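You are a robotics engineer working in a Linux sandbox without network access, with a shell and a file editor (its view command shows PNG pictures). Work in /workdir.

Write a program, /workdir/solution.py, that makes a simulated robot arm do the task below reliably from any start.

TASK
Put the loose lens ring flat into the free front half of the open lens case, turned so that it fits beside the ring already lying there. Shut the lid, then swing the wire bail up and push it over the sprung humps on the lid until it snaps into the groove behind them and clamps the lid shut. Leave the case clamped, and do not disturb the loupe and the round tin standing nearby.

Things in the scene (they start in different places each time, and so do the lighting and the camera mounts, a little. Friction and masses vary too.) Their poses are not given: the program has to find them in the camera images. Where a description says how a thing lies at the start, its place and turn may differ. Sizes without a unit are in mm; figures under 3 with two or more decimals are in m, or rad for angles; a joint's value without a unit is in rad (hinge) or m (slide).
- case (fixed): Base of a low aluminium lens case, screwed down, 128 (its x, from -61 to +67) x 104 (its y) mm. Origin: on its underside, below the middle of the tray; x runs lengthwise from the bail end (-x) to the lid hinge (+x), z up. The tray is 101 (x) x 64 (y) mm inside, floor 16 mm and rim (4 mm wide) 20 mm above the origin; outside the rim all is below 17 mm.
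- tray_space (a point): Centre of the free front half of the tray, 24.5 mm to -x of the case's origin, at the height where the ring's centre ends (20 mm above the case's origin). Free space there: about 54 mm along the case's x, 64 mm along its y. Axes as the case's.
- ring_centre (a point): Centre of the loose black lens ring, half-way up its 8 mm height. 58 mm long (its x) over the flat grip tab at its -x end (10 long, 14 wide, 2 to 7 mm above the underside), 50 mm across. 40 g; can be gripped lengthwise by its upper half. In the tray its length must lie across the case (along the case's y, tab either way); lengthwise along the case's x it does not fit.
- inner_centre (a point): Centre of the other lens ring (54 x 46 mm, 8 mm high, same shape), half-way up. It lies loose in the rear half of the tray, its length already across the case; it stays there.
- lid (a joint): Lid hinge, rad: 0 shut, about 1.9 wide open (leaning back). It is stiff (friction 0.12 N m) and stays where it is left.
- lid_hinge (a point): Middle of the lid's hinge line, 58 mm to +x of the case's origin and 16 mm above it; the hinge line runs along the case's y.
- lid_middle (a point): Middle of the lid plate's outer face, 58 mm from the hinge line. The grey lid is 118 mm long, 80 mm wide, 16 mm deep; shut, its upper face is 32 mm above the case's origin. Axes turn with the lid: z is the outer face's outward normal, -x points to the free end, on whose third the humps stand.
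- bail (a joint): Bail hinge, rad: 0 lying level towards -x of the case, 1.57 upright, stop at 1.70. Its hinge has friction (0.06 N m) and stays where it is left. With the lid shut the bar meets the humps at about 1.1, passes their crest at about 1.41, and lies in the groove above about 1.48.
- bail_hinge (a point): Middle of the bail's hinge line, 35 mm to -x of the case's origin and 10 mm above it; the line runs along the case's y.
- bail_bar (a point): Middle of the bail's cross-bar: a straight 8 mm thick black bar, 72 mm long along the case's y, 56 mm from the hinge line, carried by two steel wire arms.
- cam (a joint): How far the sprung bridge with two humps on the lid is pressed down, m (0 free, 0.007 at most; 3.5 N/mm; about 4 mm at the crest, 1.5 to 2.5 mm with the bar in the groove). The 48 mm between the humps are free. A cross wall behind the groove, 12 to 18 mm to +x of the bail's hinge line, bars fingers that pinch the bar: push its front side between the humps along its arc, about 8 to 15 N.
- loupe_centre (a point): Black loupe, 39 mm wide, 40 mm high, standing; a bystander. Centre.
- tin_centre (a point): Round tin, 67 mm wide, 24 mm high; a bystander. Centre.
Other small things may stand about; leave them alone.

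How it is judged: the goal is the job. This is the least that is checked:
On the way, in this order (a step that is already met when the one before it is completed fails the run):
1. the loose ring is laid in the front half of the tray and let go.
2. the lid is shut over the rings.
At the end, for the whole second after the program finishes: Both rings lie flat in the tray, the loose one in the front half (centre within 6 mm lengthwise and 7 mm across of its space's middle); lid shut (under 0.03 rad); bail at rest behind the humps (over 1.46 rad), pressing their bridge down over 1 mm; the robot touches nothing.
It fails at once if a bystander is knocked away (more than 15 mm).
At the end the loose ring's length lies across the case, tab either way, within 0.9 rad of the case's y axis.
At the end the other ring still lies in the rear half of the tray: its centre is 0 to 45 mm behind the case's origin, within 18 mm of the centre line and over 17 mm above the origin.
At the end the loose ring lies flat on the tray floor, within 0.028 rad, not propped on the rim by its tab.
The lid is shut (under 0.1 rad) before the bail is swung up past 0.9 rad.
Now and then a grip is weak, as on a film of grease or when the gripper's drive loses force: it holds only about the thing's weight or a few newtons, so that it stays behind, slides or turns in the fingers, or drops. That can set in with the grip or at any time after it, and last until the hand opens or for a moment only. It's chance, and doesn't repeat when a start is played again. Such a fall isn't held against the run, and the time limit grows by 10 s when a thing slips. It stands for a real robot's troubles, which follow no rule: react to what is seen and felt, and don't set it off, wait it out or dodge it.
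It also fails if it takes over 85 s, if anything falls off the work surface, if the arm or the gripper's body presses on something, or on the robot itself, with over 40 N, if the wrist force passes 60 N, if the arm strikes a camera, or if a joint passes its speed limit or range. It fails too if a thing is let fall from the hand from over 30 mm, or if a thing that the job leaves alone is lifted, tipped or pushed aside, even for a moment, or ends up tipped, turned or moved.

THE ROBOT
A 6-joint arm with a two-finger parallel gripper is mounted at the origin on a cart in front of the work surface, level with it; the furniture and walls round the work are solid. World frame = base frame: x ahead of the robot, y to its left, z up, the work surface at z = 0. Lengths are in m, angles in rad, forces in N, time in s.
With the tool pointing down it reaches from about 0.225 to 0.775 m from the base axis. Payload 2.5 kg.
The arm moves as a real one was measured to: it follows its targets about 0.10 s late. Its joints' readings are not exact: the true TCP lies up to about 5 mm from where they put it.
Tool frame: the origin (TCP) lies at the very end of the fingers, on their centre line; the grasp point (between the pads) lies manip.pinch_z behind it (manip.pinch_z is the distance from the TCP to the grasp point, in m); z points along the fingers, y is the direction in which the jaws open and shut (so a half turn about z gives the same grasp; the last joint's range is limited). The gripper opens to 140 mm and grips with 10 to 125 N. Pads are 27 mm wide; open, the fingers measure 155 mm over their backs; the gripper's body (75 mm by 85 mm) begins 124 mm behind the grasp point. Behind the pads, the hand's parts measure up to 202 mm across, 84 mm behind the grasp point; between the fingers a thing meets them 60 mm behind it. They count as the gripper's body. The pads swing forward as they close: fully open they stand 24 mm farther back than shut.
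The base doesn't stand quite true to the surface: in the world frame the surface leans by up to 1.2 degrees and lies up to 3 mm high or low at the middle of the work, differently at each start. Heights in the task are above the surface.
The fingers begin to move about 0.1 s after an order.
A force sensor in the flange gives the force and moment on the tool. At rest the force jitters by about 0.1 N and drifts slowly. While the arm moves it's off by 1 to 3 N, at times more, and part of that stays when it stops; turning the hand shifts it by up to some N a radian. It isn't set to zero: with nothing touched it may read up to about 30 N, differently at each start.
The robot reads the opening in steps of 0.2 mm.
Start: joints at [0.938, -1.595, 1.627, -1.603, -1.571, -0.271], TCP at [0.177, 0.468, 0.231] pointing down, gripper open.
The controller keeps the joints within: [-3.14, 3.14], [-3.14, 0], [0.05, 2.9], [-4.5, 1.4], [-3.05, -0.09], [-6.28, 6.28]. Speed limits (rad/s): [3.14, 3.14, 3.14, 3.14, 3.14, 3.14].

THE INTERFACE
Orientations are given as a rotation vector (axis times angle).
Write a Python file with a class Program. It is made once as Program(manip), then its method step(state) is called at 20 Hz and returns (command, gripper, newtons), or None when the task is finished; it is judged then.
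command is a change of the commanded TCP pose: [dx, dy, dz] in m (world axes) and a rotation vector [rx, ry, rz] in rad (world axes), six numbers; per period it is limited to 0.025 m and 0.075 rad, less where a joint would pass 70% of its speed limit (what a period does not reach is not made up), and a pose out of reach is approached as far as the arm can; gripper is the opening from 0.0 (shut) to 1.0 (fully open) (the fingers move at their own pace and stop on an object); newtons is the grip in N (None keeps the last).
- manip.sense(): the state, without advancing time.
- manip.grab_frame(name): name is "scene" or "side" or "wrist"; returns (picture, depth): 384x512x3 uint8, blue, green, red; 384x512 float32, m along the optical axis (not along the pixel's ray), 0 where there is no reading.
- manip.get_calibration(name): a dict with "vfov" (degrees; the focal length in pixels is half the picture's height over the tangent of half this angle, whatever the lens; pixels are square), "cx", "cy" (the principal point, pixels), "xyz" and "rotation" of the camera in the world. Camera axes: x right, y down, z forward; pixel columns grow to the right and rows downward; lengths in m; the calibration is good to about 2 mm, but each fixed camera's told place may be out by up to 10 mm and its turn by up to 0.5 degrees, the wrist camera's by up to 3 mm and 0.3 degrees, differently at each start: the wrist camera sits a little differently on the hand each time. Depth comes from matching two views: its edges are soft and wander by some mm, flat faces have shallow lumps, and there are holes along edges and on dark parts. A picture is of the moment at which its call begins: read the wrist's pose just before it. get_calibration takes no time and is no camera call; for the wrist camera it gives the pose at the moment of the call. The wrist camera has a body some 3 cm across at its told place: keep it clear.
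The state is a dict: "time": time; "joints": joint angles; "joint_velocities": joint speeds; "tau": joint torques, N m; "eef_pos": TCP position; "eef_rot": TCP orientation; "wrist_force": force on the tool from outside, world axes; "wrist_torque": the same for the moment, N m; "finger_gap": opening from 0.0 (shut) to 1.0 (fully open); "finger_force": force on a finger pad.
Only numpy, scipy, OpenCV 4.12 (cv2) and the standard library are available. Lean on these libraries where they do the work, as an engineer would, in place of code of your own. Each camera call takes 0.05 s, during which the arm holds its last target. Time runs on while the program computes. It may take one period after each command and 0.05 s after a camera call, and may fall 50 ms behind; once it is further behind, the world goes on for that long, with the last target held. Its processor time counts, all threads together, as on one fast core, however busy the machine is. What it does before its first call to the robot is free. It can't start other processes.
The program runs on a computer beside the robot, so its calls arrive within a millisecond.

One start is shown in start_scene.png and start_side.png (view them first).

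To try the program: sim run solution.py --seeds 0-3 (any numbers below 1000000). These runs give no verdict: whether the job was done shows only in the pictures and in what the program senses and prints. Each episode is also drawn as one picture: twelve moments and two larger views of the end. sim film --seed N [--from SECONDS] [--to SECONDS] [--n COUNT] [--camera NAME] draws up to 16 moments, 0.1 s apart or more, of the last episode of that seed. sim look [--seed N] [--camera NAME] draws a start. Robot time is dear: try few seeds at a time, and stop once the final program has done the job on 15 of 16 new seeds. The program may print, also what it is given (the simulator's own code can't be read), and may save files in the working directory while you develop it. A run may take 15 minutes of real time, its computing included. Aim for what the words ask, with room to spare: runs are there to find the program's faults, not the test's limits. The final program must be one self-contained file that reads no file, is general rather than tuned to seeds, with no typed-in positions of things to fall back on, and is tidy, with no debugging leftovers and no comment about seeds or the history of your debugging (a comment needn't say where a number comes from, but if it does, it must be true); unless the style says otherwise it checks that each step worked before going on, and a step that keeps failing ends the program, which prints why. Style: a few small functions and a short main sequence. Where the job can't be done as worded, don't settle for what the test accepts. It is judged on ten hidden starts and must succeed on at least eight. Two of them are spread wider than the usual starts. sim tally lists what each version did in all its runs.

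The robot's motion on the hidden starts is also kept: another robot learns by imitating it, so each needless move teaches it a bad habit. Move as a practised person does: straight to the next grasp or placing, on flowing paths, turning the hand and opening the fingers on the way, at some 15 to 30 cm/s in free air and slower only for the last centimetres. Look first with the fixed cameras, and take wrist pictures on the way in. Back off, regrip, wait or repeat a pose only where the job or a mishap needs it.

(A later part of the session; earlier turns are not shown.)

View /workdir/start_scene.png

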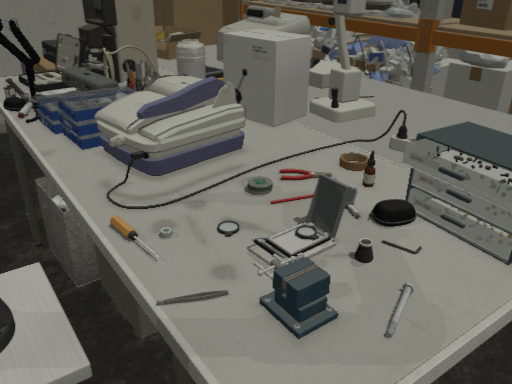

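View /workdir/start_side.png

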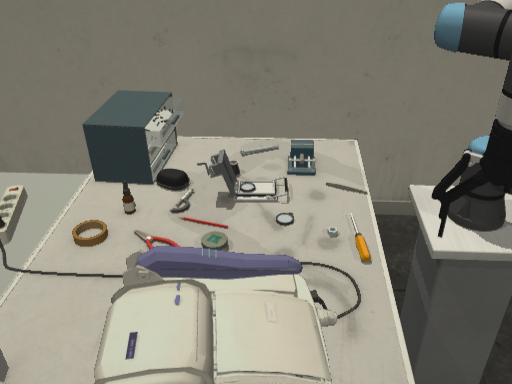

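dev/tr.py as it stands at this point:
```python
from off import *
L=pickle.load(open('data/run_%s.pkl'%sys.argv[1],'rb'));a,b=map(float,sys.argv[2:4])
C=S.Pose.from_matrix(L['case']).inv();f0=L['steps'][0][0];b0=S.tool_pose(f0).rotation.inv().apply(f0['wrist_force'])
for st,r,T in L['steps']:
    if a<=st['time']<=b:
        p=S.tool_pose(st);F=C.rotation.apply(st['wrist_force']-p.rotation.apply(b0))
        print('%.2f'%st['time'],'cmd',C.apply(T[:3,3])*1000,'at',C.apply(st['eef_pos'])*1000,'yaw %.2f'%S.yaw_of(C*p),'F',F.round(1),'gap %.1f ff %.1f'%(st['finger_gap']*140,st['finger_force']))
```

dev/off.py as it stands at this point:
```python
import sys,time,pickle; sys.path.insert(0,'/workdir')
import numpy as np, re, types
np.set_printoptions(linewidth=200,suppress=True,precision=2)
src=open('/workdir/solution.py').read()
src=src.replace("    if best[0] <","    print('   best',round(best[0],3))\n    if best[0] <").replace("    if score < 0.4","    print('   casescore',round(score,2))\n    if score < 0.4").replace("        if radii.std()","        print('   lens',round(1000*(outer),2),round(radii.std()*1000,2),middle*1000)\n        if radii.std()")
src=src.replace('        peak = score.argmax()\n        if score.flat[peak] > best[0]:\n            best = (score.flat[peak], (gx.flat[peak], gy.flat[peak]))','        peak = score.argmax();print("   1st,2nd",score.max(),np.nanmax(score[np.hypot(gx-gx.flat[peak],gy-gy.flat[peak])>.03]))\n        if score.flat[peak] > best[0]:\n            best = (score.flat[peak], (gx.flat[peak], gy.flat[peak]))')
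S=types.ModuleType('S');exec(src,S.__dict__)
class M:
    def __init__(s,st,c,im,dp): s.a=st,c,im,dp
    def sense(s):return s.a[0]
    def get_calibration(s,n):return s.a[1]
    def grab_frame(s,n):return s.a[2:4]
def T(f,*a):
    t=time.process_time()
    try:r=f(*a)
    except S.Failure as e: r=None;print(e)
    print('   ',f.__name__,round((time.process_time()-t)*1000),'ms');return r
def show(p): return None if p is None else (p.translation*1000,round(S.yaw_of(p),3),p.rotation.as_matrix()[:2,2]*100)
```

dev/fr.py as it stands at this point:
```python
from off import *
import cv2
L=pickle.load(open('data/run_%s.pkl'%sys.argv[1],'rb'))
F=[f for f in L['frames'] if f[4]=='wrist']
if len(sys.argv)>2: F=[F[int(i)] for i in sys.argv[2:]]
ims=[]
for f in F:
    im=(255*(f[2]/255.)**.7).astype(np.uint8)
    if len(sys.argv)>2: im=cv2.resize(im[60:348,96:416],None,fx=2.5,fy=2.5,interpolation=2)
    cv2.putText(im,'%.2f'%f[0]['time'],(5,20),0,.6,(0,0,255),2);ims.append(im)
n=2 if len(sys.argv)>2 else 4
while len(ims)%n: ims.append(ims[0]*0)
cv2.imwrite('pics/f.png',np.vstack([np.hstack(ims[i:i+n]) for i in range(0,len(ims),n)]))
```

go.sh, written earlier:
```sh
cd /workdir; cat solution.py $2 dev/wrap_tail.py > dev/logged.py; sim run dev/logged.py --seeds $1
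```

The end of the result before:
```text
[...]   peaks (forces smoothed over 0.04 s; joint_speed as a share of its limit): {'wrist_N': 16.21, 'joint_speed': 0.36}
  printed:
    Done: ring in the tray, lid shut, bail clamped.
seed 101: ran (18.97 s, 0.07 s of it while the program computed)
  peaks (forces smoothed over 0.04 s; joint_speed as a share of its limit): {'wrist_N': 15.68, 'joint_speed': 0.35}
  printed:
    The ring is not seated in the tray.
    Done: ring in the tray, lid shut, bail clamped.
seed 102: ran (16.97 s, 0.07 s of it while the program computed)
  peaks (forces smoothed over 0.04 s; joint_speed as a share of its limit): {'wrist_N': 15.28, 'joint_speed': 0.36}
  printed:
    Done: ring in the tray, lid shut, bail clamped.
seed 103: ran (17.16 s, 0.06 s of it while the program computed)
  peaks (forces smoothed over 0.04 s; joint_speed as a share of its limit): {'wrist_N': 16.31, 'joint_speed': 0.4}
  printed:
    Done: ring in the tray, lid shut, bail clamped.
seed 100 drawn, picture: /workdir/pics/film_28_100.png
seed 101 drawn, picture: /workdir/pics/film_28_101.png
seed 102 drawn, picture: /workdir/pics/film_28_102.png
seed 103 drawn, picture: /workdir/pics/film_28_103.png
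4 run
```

```bash
cd /workdir; sim film --seed 101 --from 2.8 --to 8.8 --n 16 --camera wrist
```

View /workdir/pics/film_28_101.png

```text
picture: /workdir/pics/part_0_101.png
```

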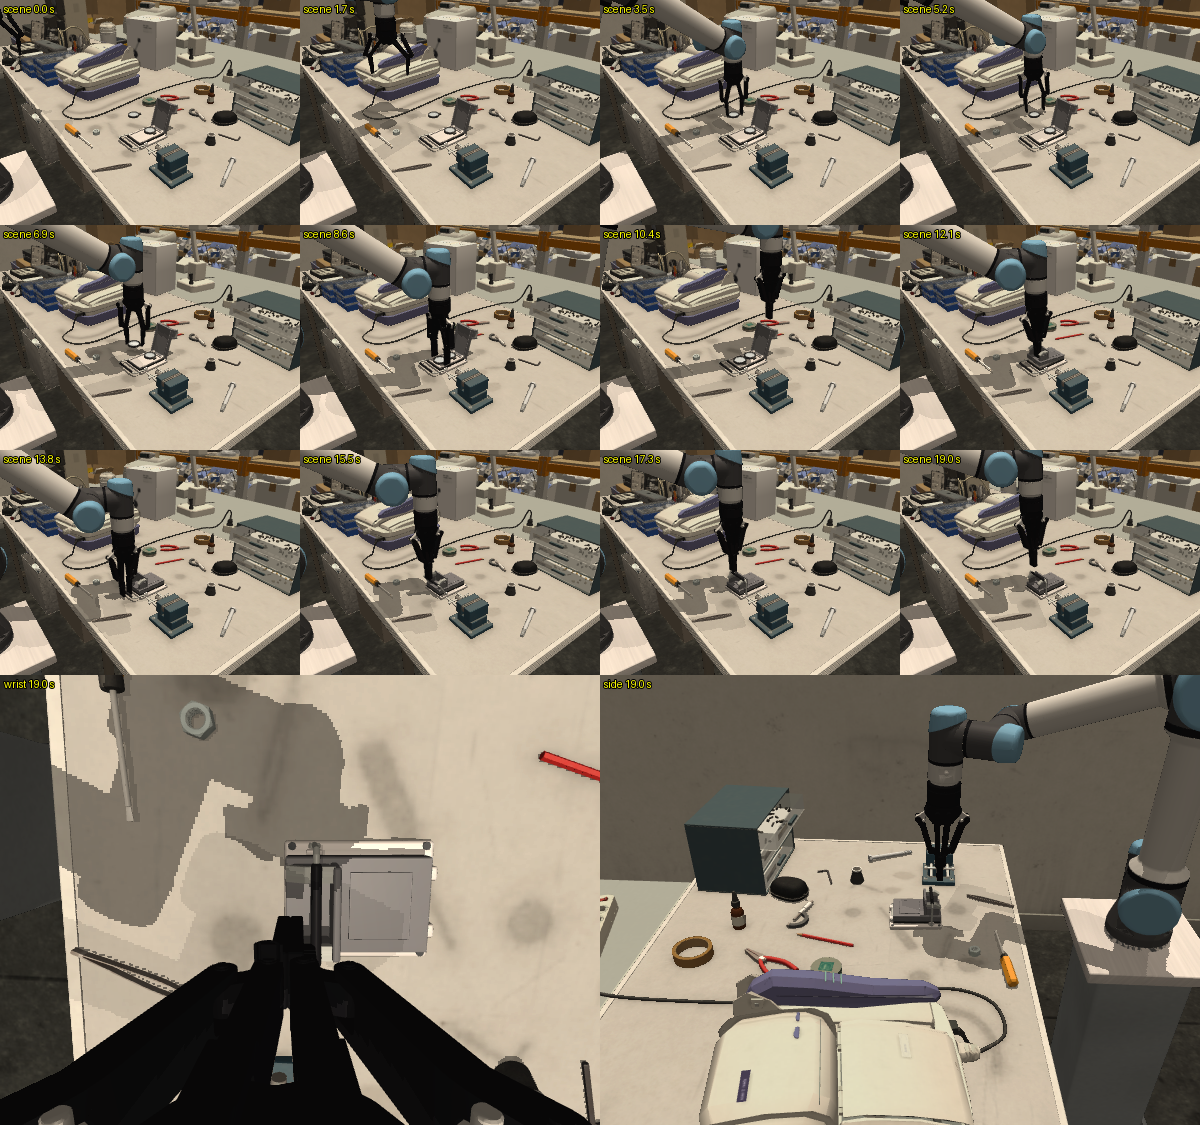

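View /workdir/pics/part_0_101.png

```bash
cd /workdir; sim run solution.py --seeds 104-109
```

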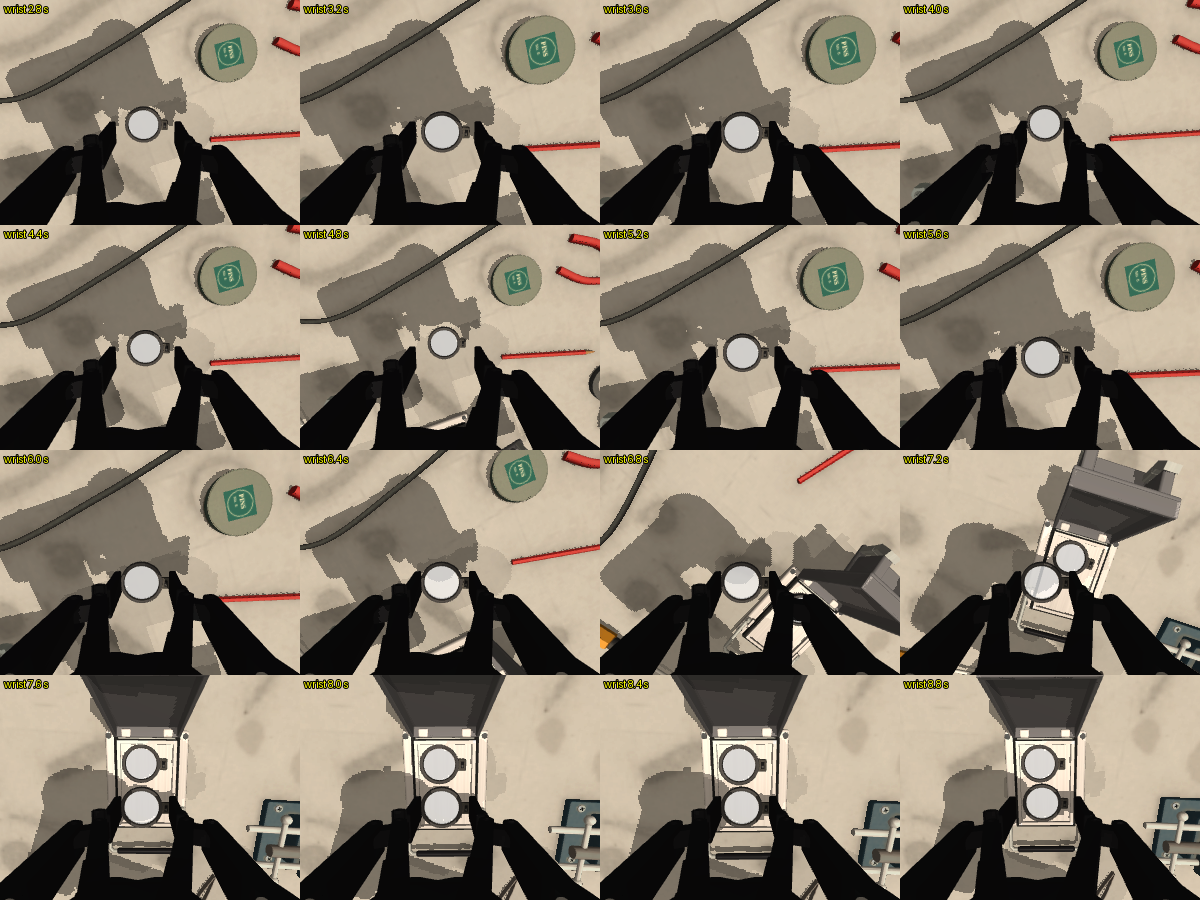

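```text
seed 104: ran (16.43 s, 0.08 s of it while the program computed)
  peaks (forces smoothed over 0.04 s; joint_speed as a share of its limit): {'wrist_N': 11.63, 'joint_speed': 0.37}
  printed:
    Done: ring in the tray, lid shut, bail clamped.
seed 105: ran (16.47 s, 0.07 s of it while the program computed)
  peaks (forces smoothed over 0.04 s; joint_speed as a share of its limit): {'wrist_N': 16.31, 'joint_speed': 0.36}
  printed:
    Done: ring in the tray, lid shut, bail clamped.
seed 106: ran (15.77 s, 0.12 s of it while the program computed)
  peaks (forces smoothed over 0.04 s; joint_speed as a share of its limit): {'wrist_N': 13.04, 'joint_speed': 0.36}
  printed:
    Done: ring in the tray, lid shut, bail clamped.
seed 107: ran (16.61 s, 0.11 s of it while the program computed)
  peaks (forces smoothed over 0.04 s; joint_speed as a share of its limit): {'wrist_N': 15.65, 'joint_speed': 0.39}
  printed:
    Done: ring in the tray, lid shut, bail clamped.
seed 108: ran (18.16 s, 0.06 s of it while the program computed)
  peaks (forces smoothed over 0.04 s; joint_speed as a share of its limit): {'wrist_N': 52.31, 'joint_speed': 0.36}
  printed:
    The bail still stands at 0.61 rad.
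    Done: ring in the tray, lid shut, bail clamped.
seed 109: ran (19.13 s, 0.08 s of it while the program computed)
  peaks (forces smoothed over 0.04 s; joint_speed as a share of its limit): {'wrist_N': 17.31, 'joint_speed': 0.36}
  printed:
    The ring is not seated in the tray.
    Done: ring in the tray, lid shut, bail clamped.
seed 104 drawn, picture: /workdir/pics/film_34_104.png
seed 105 drawn, picture: /workdir/pics/film_34_105.png
seed 106 drawn, picture: /workdir/pics/film_34_106.png
seed 107 drawn, picture: /workdir/pics/film_34_107.png
seed 108 drawn, picture: /workdir/pics/film_34_108.png
seed 109 drawn, picture: /workdir/pics/film_34_109.png
6 run
```

```bash
cd /workdir; sim film --seed 108 --from 10.3 --to 13.3 --n 16 --camera wrist; sim film --seed 109 --from 2.8 --to 7.3 --n 16 --camera wrist
```

```text
picture: /workdir/pics/part_1_108.png
picture: /workdir/pics/part_2_109.png
```

View /workdir/pics/part_1_108.png

View /workdir/pics/part_2_109.png

```bash
cd /workdir; bash dev/go.sh 108-108 | tee dev/last.txt; python3 dev/tr.py $(grep -oP 'log \K\d+' dev/last.txt) 10.6 13
```

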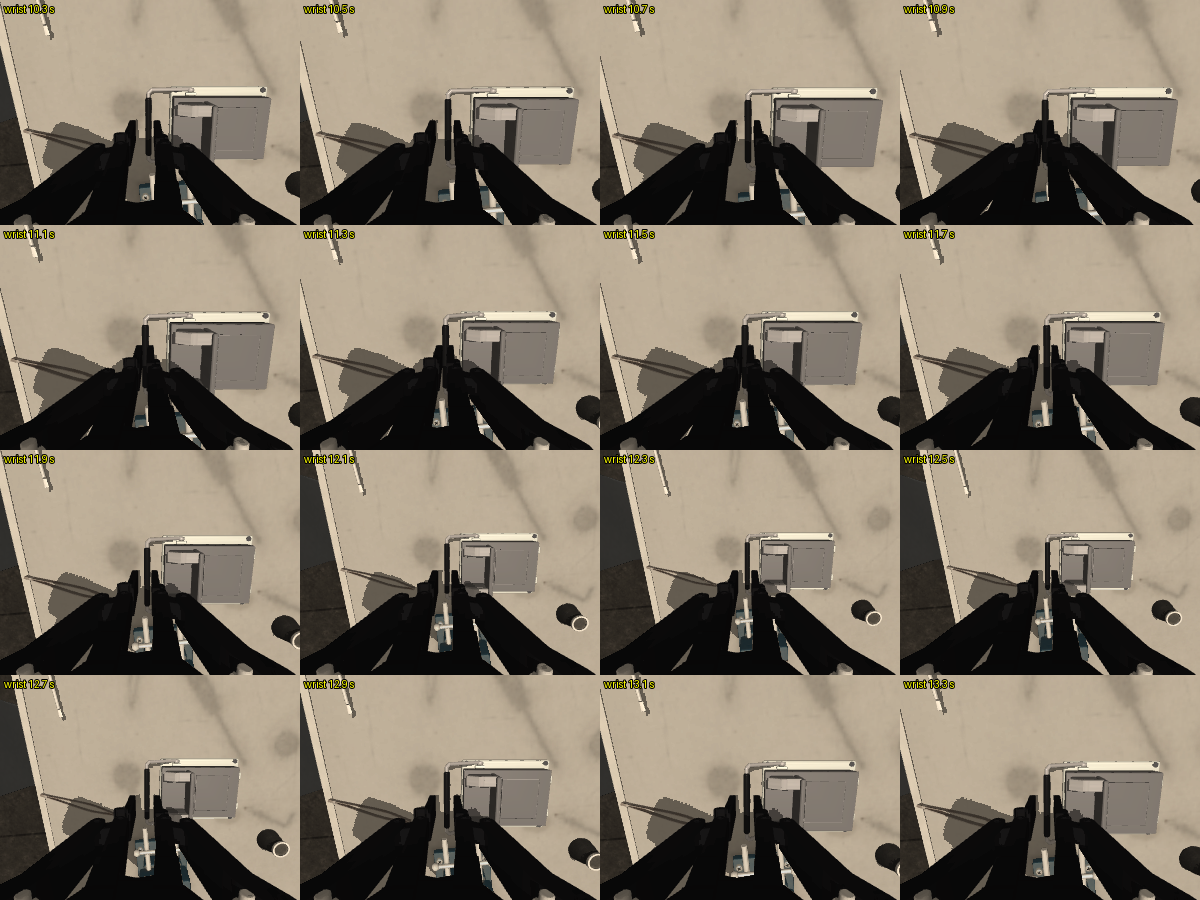

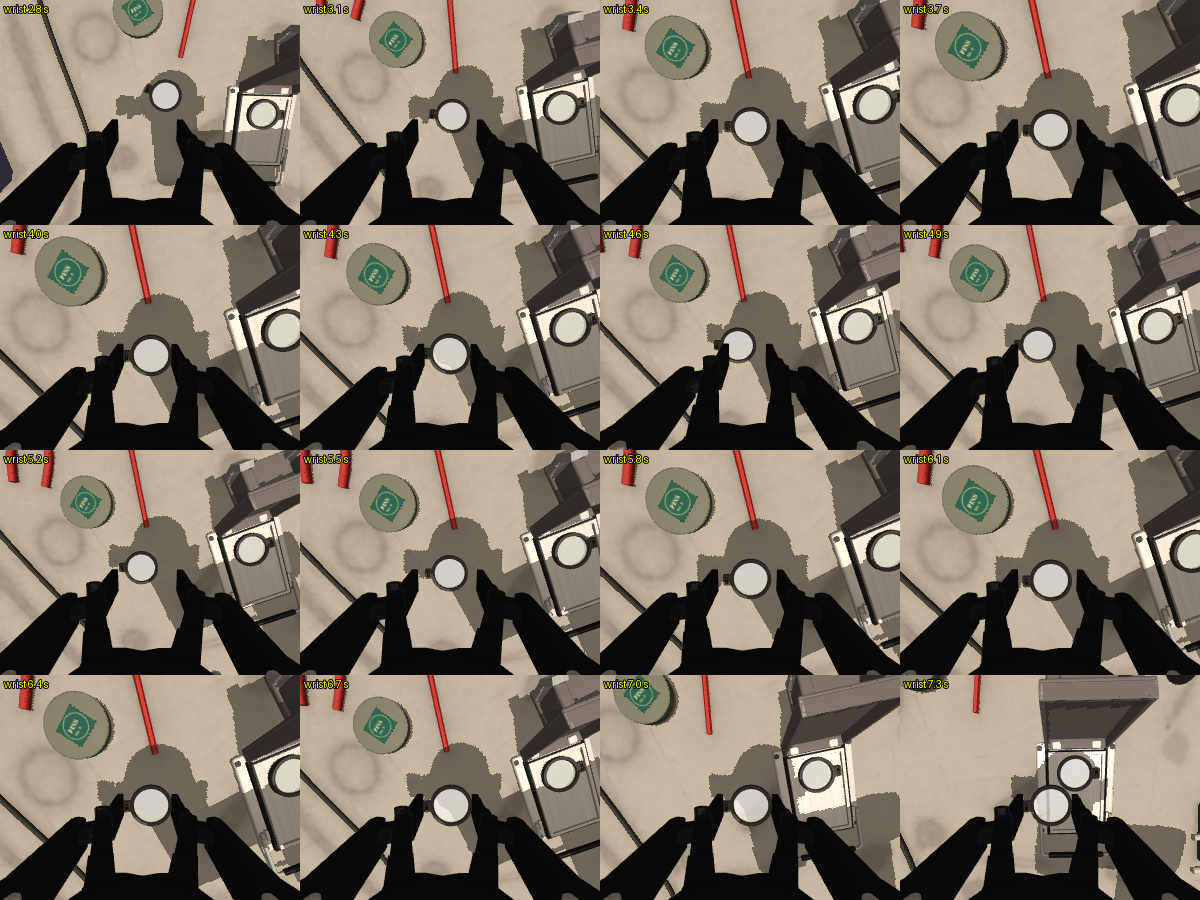

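```text
seed 108: ran (18.15 s, 0.05 s of it while the program computed)
  peaks (forces smoothed over 0.04 s; joint_speed as a share of its limit): {'wrist_N': 51.5, 'joint_speed': 0.36}
  printed:
    0.00     survey_case ['0.546', '-0.112', '-0.131']
    0.00     survey_ring ['0.508', '0.059']
    1.70     find_mount_error [ 2.42 -0.91  1.14]
    1.70     find_ring P[510.72  67.93   2.14] yaw -1.728 n [-2.25 -2.67]
    1.70 > reach_for_ring
    2.70     find_ring P[509.49  67.09   3.05] yaw -1.763 n [-1.22 -0.48]
    3.70 > place_ring
    4.45     find_case P[ 544.24 -107.      2.07] yaw -0.087 n [-1.86 -1.05]
    4.95     find_case P[ 544.18 -107.72    2.2 ] yaw -0.087 n [-1.89 -1.06]
    4.95     ring_placement in case P[-23.39   0.35  18.97] yaw -0.000 n [-0.46 -0.42] held [-0.02  4.34  1.99] gap 56.2 inner [26.66  1.62 15.81]
    5.75 > seek_ring
    6.00     find_ring P[ 520.16 -109.8    17.55] yaw -1.658 n [-2.11 -0.79]
    6.00     find_case P[ 544.4  -107.93    2.23] yaw -0.087 n [-1.89 -1.03]
    6.00     is_seated True P[-23.71  -3.78  15.79] yaw -1.571 n [-0.24  0.23]
    6.00     find_lid_angle 1.672
    6.00     find_bail_angle 0.195
    6.00 > shut_lid
    9.75     find_lid_angle 0.015
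    9.75 > raise_bail
    11.40     move cut short {'speed': 0.1, 'blend': 0.005, 'stop': True, 'limit': 20.0, 'holding': 0.008} gap 6.1
    12.40     find_bail_angle 0.614
    The bail still stands at 0.61 rad.
    12.40 > raise_bail
    14.30 > push_bail
    16.80     find_bail_angle 1.557
    Done: ring in the tray, lid shut, bail clamped.
    log 30879
seed 108 drawn, picture: /workdir/pics/film_35_108.png
1 run
10.60 cmd [-89.94   0.    13.83] at [-90.04   0.04  15.33] yaw 1.57 F [ 3.2 -3.5 -0.8] gap 22.0 ff 0.0
10.65 cmd [-89.94   0.    13.83] at [-90.1    0.07  14.28] yaw 1.57 F [ 3.4 -3.1 -0.7] gap 22.0 ff 0.0
10.70 cmd [-89.94   0.    13.83] at [-90.05   0.04  13.93] yaw 1.57 F [ 3.4 -3.4 -0.7] gap 22.0 ff 0.0
10.75 cmd [-89.94   0.    13.83] at [-90.     0.02  13.84] yaw 1.57 F [ 3.3 -3.  -0.3] gap 22.0 ff 0.0
10.80 cmd [-89.94   0.    13.83] at [-89.97   0.01  13.82] yaw 1.57 F [ 3.5 -3.3 -0.4] gap 22.0 ff 0.0
10.85 cmd [-89.94   0.    13.83] at [-89.73   0.02  13.88] yaw 1.57 F [22.2 -3.3 -7.8] gap 12.3 ff 9.9
10.90 cmd [-89.94   0.    13.83] at [-86.96  -0.07  15.01] yaw 1.57 F [25.  -2.1 -7.3] gap 6.1 ff 22.9
10.95 cmd [-89.26   0.    16.76] at [-87.08  -0.04  14.98] yaw 1.57 F [27.  -2.8 -7.5] gap 6.1 ff 23.0
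11.00 cmd [-88.21  -0.    20.82] at [-87.12  -0.01  15.09] yaw 1.57 F [ 27.7  -3.4 -10.1] gap 6.1 ff 22.9
11.05 cmd [-86.57   0.    25.43] at [-86.88   0.02  16.38] yaw 1.57 F [ 27.7  -4.1 -12.7] gap 6.1 ff 22.8
11.10 cmd [-84.78   0.    29.62] at [-86.09   0.03  19.19] yaw 1.57 F [ 29.5  -3.7 -13.9] gap 6.1 ff 22.8
11.15 cmd [-82.8    0.    33.48] at [-84.74   0.03  23.02] yaw 1.57 F [ 32.6  -3.9 -16.4] gap 6.1 ff 22.6
11.20 cmd [-80.64  -0.    37.07] at [-82.92   0.05  27.17] yaw 1.57 F [ 37.7  -3.9 -21.9] gap 6.1 ff 22.4
11.25 cmd [-80.79   0.07  31.18] at [-80.79   0.07  31.18] yaw 1.57 F [ 43.3  -5.3 -29.7] gap 6.1 ff 22.2
11.30 cmd [-80.79   0.07  31.18] at [-78.48   0.07  34.44] yaw 1.57 F [ 45.3  -4.8 -33.4] gap 6.1 ff 21.9
11.35 cmd [-80.79   0.07  31.18] at [-78.01  -0.01  33.96] yaw 1.57 F [ 29.5  -4.8 -20.2] gap 6.1 ff 22.6
11.40 cmd [-80.79   0.07  31.18] at [-78.82   0.05  32.41] yaw 1.57 F [ 23.9  -5.2 -15.3] gap 6.1 ff 23.1
11.45 cmd [-80.79   0.07  31.18] at [-79.08   0.04  31.83] yaw 1.57 F [ 21.6  -5.1 -12.4] gap 6.1 ff 23.2
11.50 cmd [-80.79   0.07  31.18] at [-79.13   0.03  31.67] yaw 1.57 F [ 20.5  -4.7 -11.3] gap 6.1 ff 23.3
11.55 cmd [-80.79   0.07  31.18] at [-80.22   0.03  31.31] yaw 1.57 F [ 2.1 -3.3 -1. ] gap 14.8 ff 0.0
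11.60 cmd [-80.79   0.07  31.18] at [-80.78   0.09  31.12] yaw 1.57 F [ 3.3 -4.1 -0.8] gap 15.9 ff 0.0
11.65 cmd [-80.79   0.07  34.18] at [-80.81   0.09  31.14] yaw 1.57 F [ 3.5 -3.7 -0.6] gap 15.9 ff 0.0
11.70 cmd [-80.79   0.07  40.18] at [-80.89   0.12  31.29] yaw 1.57 F [ 3.3 -3.8 -1.7] gap 15.9 ff 0.0
11.75 cmd [-80.79   0.06  49.18] at [-81.05   0.16  32.72] yaw 1.57 F [ 3.3 -2.8 -1.8] gap 15.9 ff 0.0
11.80 cmd [-80.79   0.05  61.17] at [-81.18   0.21  36.51] yaw 1.57 F [ 3.6 -3.2 -2.1] gap 15.9 ff 0.0
11.85 cmd [-80.79   0.04  74.67] at [-81.2    0.22  43.13] yaw 1.57 F [ 3.7 -3.5 -2.4] gap 15.9 ff 0.0
11.90 cmd [-80.79   0.03  86.55] at [-81.14   0.17  52.63] yaw 1.57 F [ 3.1 -3.6 -0.2] gap 15.9 ff 0.0
11.95 cmd [-80.79   0.02  96.53] at [-80.92   0.08  64.36] yaw 1.57 F [ 3.8 -3.3 -0.4] gap 15.9 ff 0.0
12.00 cmd [-80.79   0.01 104.57] at [-80.62  -0.05  76.59] yaw 1.57 F [ 4.1 -4.4  0. ] gap 15.9 ff 0.0
12.05 cmd [-80.79   0.   110.61] at [-80.44  -0.13  87.81] yaw 1.57 F [ 3.3 -3.6  0.7] gap 15.9 ff 0.0
12.10 cmd [-80.79   0.   114.53] at [-80.38  -0.15  97.35] yaw 1.57 F [ 2.6 -2.7  0.2] gap 15.9 ff 0.0
12.15 cmd [-80.79  -0.   115.45] at [-80.37  -0.16 104.98] yaw 1.57 F [ 3.6 -3.2  0.4] gap 15.9 ff 0.0
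12.20 cmd [-80.79  -0.   115.  ] at [-80.38  -0.16 110.53] yaw 1.57 F [ 2.6 -3.3  0.6] gap 15.9 ff 0.0
12.25 cmd [-80.79  -0.   115.  ] at [-80.38  -0.16 113.69] yaw 1.57 F [ 3.9 -3.3  0.3] gap 15.9 ff 0.0
12.30 cmd [-80.79  -0.   115.  ] at [-80.48  -0.12 114.79] yaw 1.57 F [ 3.9 -3.2 -0.2] gap 15.9 ff 0.0
12.35 cmd [-80.79  -0.   115.  ] at [-80.65  -0.06 115.  ] yaw 1.57 F [ 3.5 -2.7 -0.3] gap 15.9 ff 0.0
12.40 cmd [-80.74   0.04 112.  ] at [-80.73  -0.02 115.02] yaw 1.57 F [ 3.5 -2.8 -0.7] gap 15.9 ff 0.0
12.50 cmd [-80.63   0.11 106.  ] at [-80.72  -0.02 114.87] yaw 1.57 F [ 3.8 -3.  -0.2] gap 15.9 ff 0.0
12.55 cmd [-80.46   0.22  97.  ] at [-80.58   0.   113.39] yaw 1.57 F [ 3.3 -3.4  0.9] gap 15.9 ff 0.0
12.60 cmd [-80.31   0.32  88.28] at [-80.31  -0.07 109.58] yaw 1.57 F [ 3.3 -3.1  1.8] gap 21.6 ff 0.0
12.65 cmd [-80.18   0.4   81.52] at [-80.13  -0.03 103.12] yaw 1.57 F [ 3.  -2.7  0.7] gap 22.0 ff 0.0
12.70 cmd [-80.24   0.37  71.77] at [-80.14   0.12  95.15] yaw 1.57 F [ 3.2 -3.1 -1. ] gap 22.0 ff 0.0
12.75 cmd [-80.36   0.28  62.51] at [-80.16   0.26  87.27] yaw 1.57 F [ 3.6 -3.7  0.2] gap 22.0 ff 0.0
12.80 cmd [-80.46   0.22  55.2 ] at [-80.     0.26  78.89] yaw 1.57 F [ 4.1 -4.3 -0.2] gap 22.0 ff 0.0
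12.85 cmd [-80.53   0.17  50.89] at [-80.12   0.25  69.93] yaw 1.57 F [ 2.8 -3.6 -0.3] gap 22.0 ff 0.0
12.90 cmd [-80.58   0.14  47.89] at [-80.41   0.27  61.68] yaw 1.57 F [ 3.4 -3.3 -1.5] gap 22.0 ff 0.0
12.95 cmd [-80.63   0.11  44.89] at [-80.68   0.3   55.31] yaw 1.57 F [ 3.2 -4.  -2.3] gap 22.0 ff 0.0
13.00 cmd [-80.67   0.07  41.89] at [-80.76   0.26  50.85] yaw 1.57 F [ 3.1 -4.  -2. ] gap 22.0 ff 0.0
```

```bash
cd /workdir; cat > dev/t7.py <<'E'
from off import *
import glob,cv2
S.print=lambda *a:0
for k in sorted(glob.glob('data/run_*')):
    L=pickle.load(open(k,'rb'));C=S.Pose.from_matrix(L['case']);t=[t for t,n in L['ev'] if n=='shut_lid'][0]
    V=[S.View(M(*f[:4]),'wrist',L['mount']) for f in L['frames'] if f[0]['time']>=t-.01]
    print(k,L['mount']*1000)
    for v in (V[0],V[1],V[-1]):
        P=v.points_in(C)-[0,0,.0032];r,a=S.polar(P,S.BAIL_HINGE);m=(abs(P[:,1])<.022)&(abs(r-.056)<.009)&(a>-.1)&(a<1.72)
        w=P[(abs(P[:,1])<.02)&(P[:,2]>.058)&(P[:,0]>-.029)&(P[:,0]<-.01)]
        print('    bar',np.median(P[m],0)*1000,'r %.1f'%(np.median(r[m])*1000),'wall',np.median(w,0)*1000 if len(w) else '', 'table z',C.inv().apply(v.above_table(*C.translation[:2],0))[2]*1000)
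L=pickle.load(open('data/run_30879.pkl','rb'))
E
python3 dev/t7.py; python3 dev/fr.py 30879 4 5 6 7;  python3 dev/tr.py 30879 13.3 16
```

View /workdir/pics/f.png

```text
data/run_25408.pkl [-0.81 -1.19 -1.5 ]
    bar [-89.2   -4.32  14.31] r 54.4 wall  table z -4.3368086899420177e-16
    bar [-90.75   0.81  14.54] r 56.0 wall  table z 0.032346676313880704
    bar [-35.65   1.42  65.94] r 56.0 wall [-20.93  -0.06  62.33] table z -0.0991516508380111
data/run_30879.pkl [ 2.42 -0.91  1.14]
    bar [-88.17  -0.04  20.4 ] r 54.3 wall  table z -3.469446951953614e-15
    bar [-84.97   1.28  20.82] r 51.3 wall  table z -0.06331502101252981
    bar [-35.79  -0.52  65.77] r 55.8 wall [-16.93  -0.87  61.98] table z 0.29072015588477684
data/run_36418.pkl [-1.33 -1.23 -1.28]
    bar [-88.57   3.04  14.39] r 53.7 wall  table z 0.0
    bar [-90.08  -2.33  14.47] r 55.4 wall  table z 0.09645248337366956
    bar [-36.25  -0.62  65.88] r 55.9 wall [-20.57   0.14  62.22] table z 0.16353184111040242
data/run_37411.pkl [-2.45  0.16 -0.24]
    bar [-88.9    1.43  19.13] r 54.8 wall  table z 0.0
    bar [-89.41   1.26  19.37] r 55.5 wall  table z -0.023267976244681007
    bar [-36.16   0.13  65.83] r 55.8 wall [-20.9    1.92  62.35] table z -0.10970509205692533
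data/run_39709.pkl [-0.14 -0.53 -2.  ]
    bar [-87.41   0.06  25.61] r 54.7 wall  table z -3.469446951953614e-15
    bar [-87.91  -0.34  25.86] r 55.6 wall  table z -0.08921754833582374
    bar [-36.21   1.02  65.81] r 55.9 wall [-20.97   0.51  62.14] table z -0.09855605968242184
data/run_45377.pkl [-2.03  0.17 -1.74]
    bar [-89.68  -2.11  14.22] r 54.9 wall  table z 0.0123074373991523
    bar [-90.9    1.17  14.54] r 56.2 wall  table z -0.22369737653668392
    bar [-36.1    1.46  65.71] r 55.8 wall [-21.19   0.88  62.16] table z -0.5176297791635485
data/run_54196.pkl [1.91 0.35 0.17]
    bar [-89.05  -0.73  16.05] r 54.4 wall  table z -2.1684043449710089e-16
    bar [-90.33   0.62  16.36] r 55.8 wall  table z -0.0431051526912933
    bar [-36.2   -1.31  65.77] r 55.8 wall [-20.84   1.64  62.25] table z 0.13742092303648326
data/run_62697.pkl [ 0.21 -0.49  1.88]
    bar [-86.8    1.22  24.74] r 53.8 wall  table z -1.734723475976807e-15
    bar [-87.76   2.13  25.3 ] r 55.2 wall  table z -0.05825370291174907
    bar [-35.42   1.5   65.97] r 56.0 wall [-20.74   1.1   62.24] table z -0.124575236613007
data/run_71758.pkl [-0.53  0.35 -2.9 ]
    bar [-89.27   0.74  13.92] r 54.5 wall  table z 0.0
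    bar [-89.97  -2.7   14.35] r 55.3 wall  table z -0.10315210049914765
    bar [-36.19   2.48  65.7 ] r 55.7 wall [-20.7    0.22  62.19] table z -0.2987922852510563
data/run_71835.pkl [-1.57 -2.59 -0.95]
    bar [-88.95  -0.14  16.02] r 54.4 wall  table z 0.0
    bar [-89.96   0.19  16.36] r 55.4 wall  table z -0.0657652341932019
    bar [-35.9    0.47  65.67] r 55.8 wall [-20.6    1.67  62.17] table z -0.11767148039627112
13.30 cmd [-80.78  -0.    35.25] at [-80.92   0.06  35.59] yaw 1.57 F [ 3.5 -3.6 -0.5] gap 22.0 ff 0.0
13.35 cmd [-80.78  -0.    35.25] at [-80.88   0.04  35.32] yaw 1.57 F [ 3.  -3.5  0.1] gap 22.0 ff 0.0
13.40 cmd [-80.78  -0.    35.25] at [-80.83   0.02  35.24] yaw 1.57 F [ 3.4 -3.1  0.2] gap 22.0 ff 0.0
13.45 cmd [-80.78  -0.    35.25] at [-80.8    0.01  35.24] yaw 1.57 F [ 3.1 -3.4 -0.1] gap 22.0 ff 0.0
13.50 cmd [-80.78  -0.    35.25] at [-80.79   0.    35.24] yaw 1.57 F [ 3.4 -4.1 -1.4] gap 12.1 ff 1.4
13.55 cmd [-80.78  -0.    35.25] at [-79.24   0.04  35.62] yaw 1.57 F [ 19.4  -4.4 -14.5] gap 6.1 ff 22.4
13.60 cmd [-79.04   0.    37.69] at [-79.31   0.04  35.54] yaw 1.57 F [ 19.7  -4.3 -12.7] gap 6.1 ff 22.6
13.65 cmd [-76.35   0.    41.19] at [-79.31   0.08  35.62] yaw 1.57 F [ 19.7  -5.1 -16.6] gap 6.1 ff 22.4
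13.70 cmd [-73.32   0.    44.56] at [-78.7    0.1   36.58] yaw 1.57 F [ 20.   -5.5 -17.8] gap 6.1 ff 22.3
13.75 cmd [-70.29   0.    47.52] at [-77.05   0.12  38.82] yaw 1.57 F [ 19.7  -5.9 -20.9] gap 6.1 ff 22.2
13.80 cmd [-66.9    0.    50.36] at [-74.55   0.12  41.75] yaw 1.57 F [ 20.5  -5.4 -22.8] gap 6.1 ff 22.0
13.85 cmd [-65.26  -0.    51.67] at [-71.89   0.13  44.69] yaw 1.57 F [ 15.8  -4.3 -21.1] gap 6.1 ff 22.1
13.90 cmd [-65.26  -0.    51.67] at [-69.18   0.14  47.42] yaw 1.57 F [ 12.5  -5.  -19. ] gap 6.1 ff 22.1
13.95 cmd [-65.26  -0.    51.67] at [-66.96   0.13  49.48] yaw 1.57 F [ 12.   -4.8 -17.8] gap 6.1 ff 22.0
14.00 cmd [-65.26  -0.    51.67] at [-65.85   0.15  50.45] yaw 1.57 F [ 11.7  -5.  -17.6] gap 6.1 ff 22.0
14.05 cmd [-65.26  -0.    51.67] at [-65.5    0.16  50.75] yaw 1.57 F [ 11.7  -5.6 -18.1] gap 6.1 ff 21.9
14.10 cmd [-65.26  -0.    51.67] at [-65.4    0.17  50.84] yaw 1.57 F [ 11.7  -5.7 -19.1] gap 6.1 ff 21.9
14.15 cmd [-65.26  -0.    51.67] at [-65.35   0.15  50.88] yaw 1.57 F [ 12.1  -6.1 -19.1] gap 6.1 ff 21.9
14.20 cmd [-65.26  -0.    51.67] at [-65.34   0.07  51.21] yaw 1.57 F [ 2.9 -4.1 -0.6] gap 14.8 ff 0.0
14.25 cmd [-65.26  -0.    51.67] at [-65.3    0.01  51.5 ] yaw 1.57 F [ 3.1 -4.1 -0.3] gap 15.9 ff 0.0
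14.30 cmd [-65.2    0.04  54.67] at [-65.26   0.    51.61] yaw 1.57 F [ 3.1 -4.1 -0.4] gap 15.9 ff 0.0
14.35 cmd [-65.1    0.11  60.67] at [-65.34   0.04  51.76] yaw 1.57 F [ 3.4 -3.8 -1.5] gap 15.9 ff 0.0
14.40 cmd [-64.98   0.18  66.87] at [-65.47   0.11  53.19] yaw 1.57 F [ 3.2 -4.  -2. ] gap 15.9 ff 0.0
14.45 cmd [-67.42   0.25  71.49] at [-65.48   0.18  56.86] yaw 1.57 F [ 3.  -4.2 -1.8] gap 15.9 ff 0.0
14.50 cmd [-71.93   0.31  73.94] at [-65.38   0.11  62.11] yaw 1.57 F [ 3.6 -4.6  0.2] gap 15.9 ff 0.0
14.55 cmd [-77.61   0.34  73.62] at [-66.3    0.11  67.32] yaw 1.57 F [ 5.6 -4.6  0.5] gap 15.9 ff 0.0
14.60 cmd [-82.32   0.34  70.79] at [-69.13   0.15  71.08] yaw 1.57 F [ 3.6 -3.8  0.8] gap 6.1 ff 0.0
14.65 cmd [-85.7    0.29  65.26] at [-73.37   0.16  72.78] yaw 1.57 F [ 3.1 -3.9  0.9] gap 0.2 ff 0.0
14.70 cmd [-87.03   0.21  57.56] at [-78.01   0.15  71.99] yaw 1.57 F [ 3.1 -3.   0.9] gap 0.0 ff 0.0
14.75 cmd [-86.33   0.11  50.  ] at [-82.02   0.14  68.62] yaw 1.57 F [ 3.3 -3.7  0.7] gap 0.0 ff 0.0
14.80 cmd [-85.82   0.04  44.45] at [-84.67   0.11  62.88] yaw 1.57 F [ 2.9 -3.   0.2] gap 0.0 ff 0.0
14.85 cmd [-84.68   0.    41.84] at [-85.76   0.1   55.99] yaw 1.57 F [ 2.9 -2.1 -1. ] gap 0.0 ff 0.0
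14.90 cmd [-83.21  -0.01  42.21] at [-85.94   0.15  49.6 ] yaw 1.57 F [ 3.3 -3.  -2. ] gap 0.0 ff 0.0
14.95 cmd [-81.74  -0.01  43.56] at [-85.52   0.16  45.07] yaw 1.57 F [ 3.1 -3.1 -2.7] gap 0.0 ff 0.0
15.00 cmd [-80.26  -0.01  44.91] at [-84.52   0.15  43.07] yaw 1.57 F [ 3.2 -3.4 -1.8] gap 0.0 ff 0.0
15.05 cmd [-78.79  -0.    46.26] at [-83.16   0.12  43.07] yaw 1.57 F [ 2.6 -3.2 -1.4] gap 0.0 ff 0.0
15.10 cmd [-77.2   -0.    47.48] at [-81.58   0.05  43.97] yaw 1.57 F [ 3.3 -2.8 -0.8] gap 0.0 ff 0.0
15.15 cmd [-75.54  -0.    48.6 ] at [-80.02   0.02  45.19] yaw 1.57 F [ 3.6 -3.1 -0. ] gap 0.0 ff 0.0
15.20 cmd [-73.83  -0.    49.63] at [-78.45  -0.    46.46] yaw 1.57 F [ 2.9 -3.5 -0.1] gap 0.0 ff 0.0
15.25 cmd [-72.08  -0.    50.59] at [-76.83  -0.01  47.66] yaw 1.57 F [ 2.3 -3.7 -0.8] gap 0.0 ff 0.0
15.30 cmd [-70.28  -0.    51.47] at [-75.35  -0.    48.69] yaw 1.57 F [-0.1 -3.3  0.6] gap -0.0 ff 1.3
15.35 cmd [-68.45  -0.    52.29] at [-73.79  -0.01  49.69] yaw 1.57 F [-2.  -3.4  4.2] gap -0.0 ff 2.6
15.40 cmd [-66.63  -0.    53.1 ] at [-72.14  -0.04  50.69] yaw 1.57 F [-4.8 -2.4  7.6] gap -0.0 ff 3.9
15.45 cmd [-64.76  -0.    53.81] at [-70.34  -0.05  51.67] yaw 1.57 F [ 0.6 -3.3  3.9] gap -0.0 ff 2.0
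15.50 cmd [-62.86  -0.    54.44] at [-68.37  -0.06  52.51] yaw 1.57 F [-1.2 -3.3  4.8] gap -0.0 ff 2.5
15.55 cmd [-60.94  -0.    54.99] at [-66.46  -0.06  53.26] yaw 1.57 F [ 0.7 -3.9  2.5] gap -0.0 ff 1.6
15.60 cmd [-58.99  -0.    55.46] at [-64.56  -0.06  53.93] yaw 1.57 F [ 1.  -4.1  2.1] gap -0.0 ff 1.4
15.65 cmd [-57.03  -0.    55.86] at [-62.65  -0.05  54.5 ] yaw 1.57 F [ 0.1 -3.7  2. ] gap -0.0 ff 1.6
15.70 cmd [-55.06  -0.    56.19] at [-60.8   -0.06  55.03] yaw 1.57 F [-2.1 -3.2  4.7] gap -0.0 ff 2.4
15.75 cmd [-53.08  -0.    56.45] at [-58.96  -0.07  55.52] yaw 1.57 F [-4.4 -3.   6. ] gap -0.0 ff 3.4
15.80 cmd [-51.08  -0.    56.63] at [-57.12  -0.08  55.93] yaw 1.57 F [-5.1 -2.7  8.1] gap -0.0 ff 4.4
15.85 cmd [-49.09  -0.    56.81] at [-55.26  -0.1   56.29] yaw 1.57 F [-7.4 -1.7 10.8] gap -0.0 ff 5.5
15.90 cmd [-47.1   0.   57. ] at [-53.42  -0.12  56.57] yaw 1.57 F [-10.3  -2.7  13.2] gap -0.0 ff 6.6
15.95 cmd [-47.1   0.   57. ] at [-51.3   -0.12  56.81] yaw 1.57 F [-2.7 -2.9  3.4] gap -0.0 ff 2.2
16.00 cmd [-47.1   0.   57. ] at [-48.93  -0.08  57.02] yaw 1.57 F [ 2.6 -3.4  0.8] gap -0.0 ff 0.7
```

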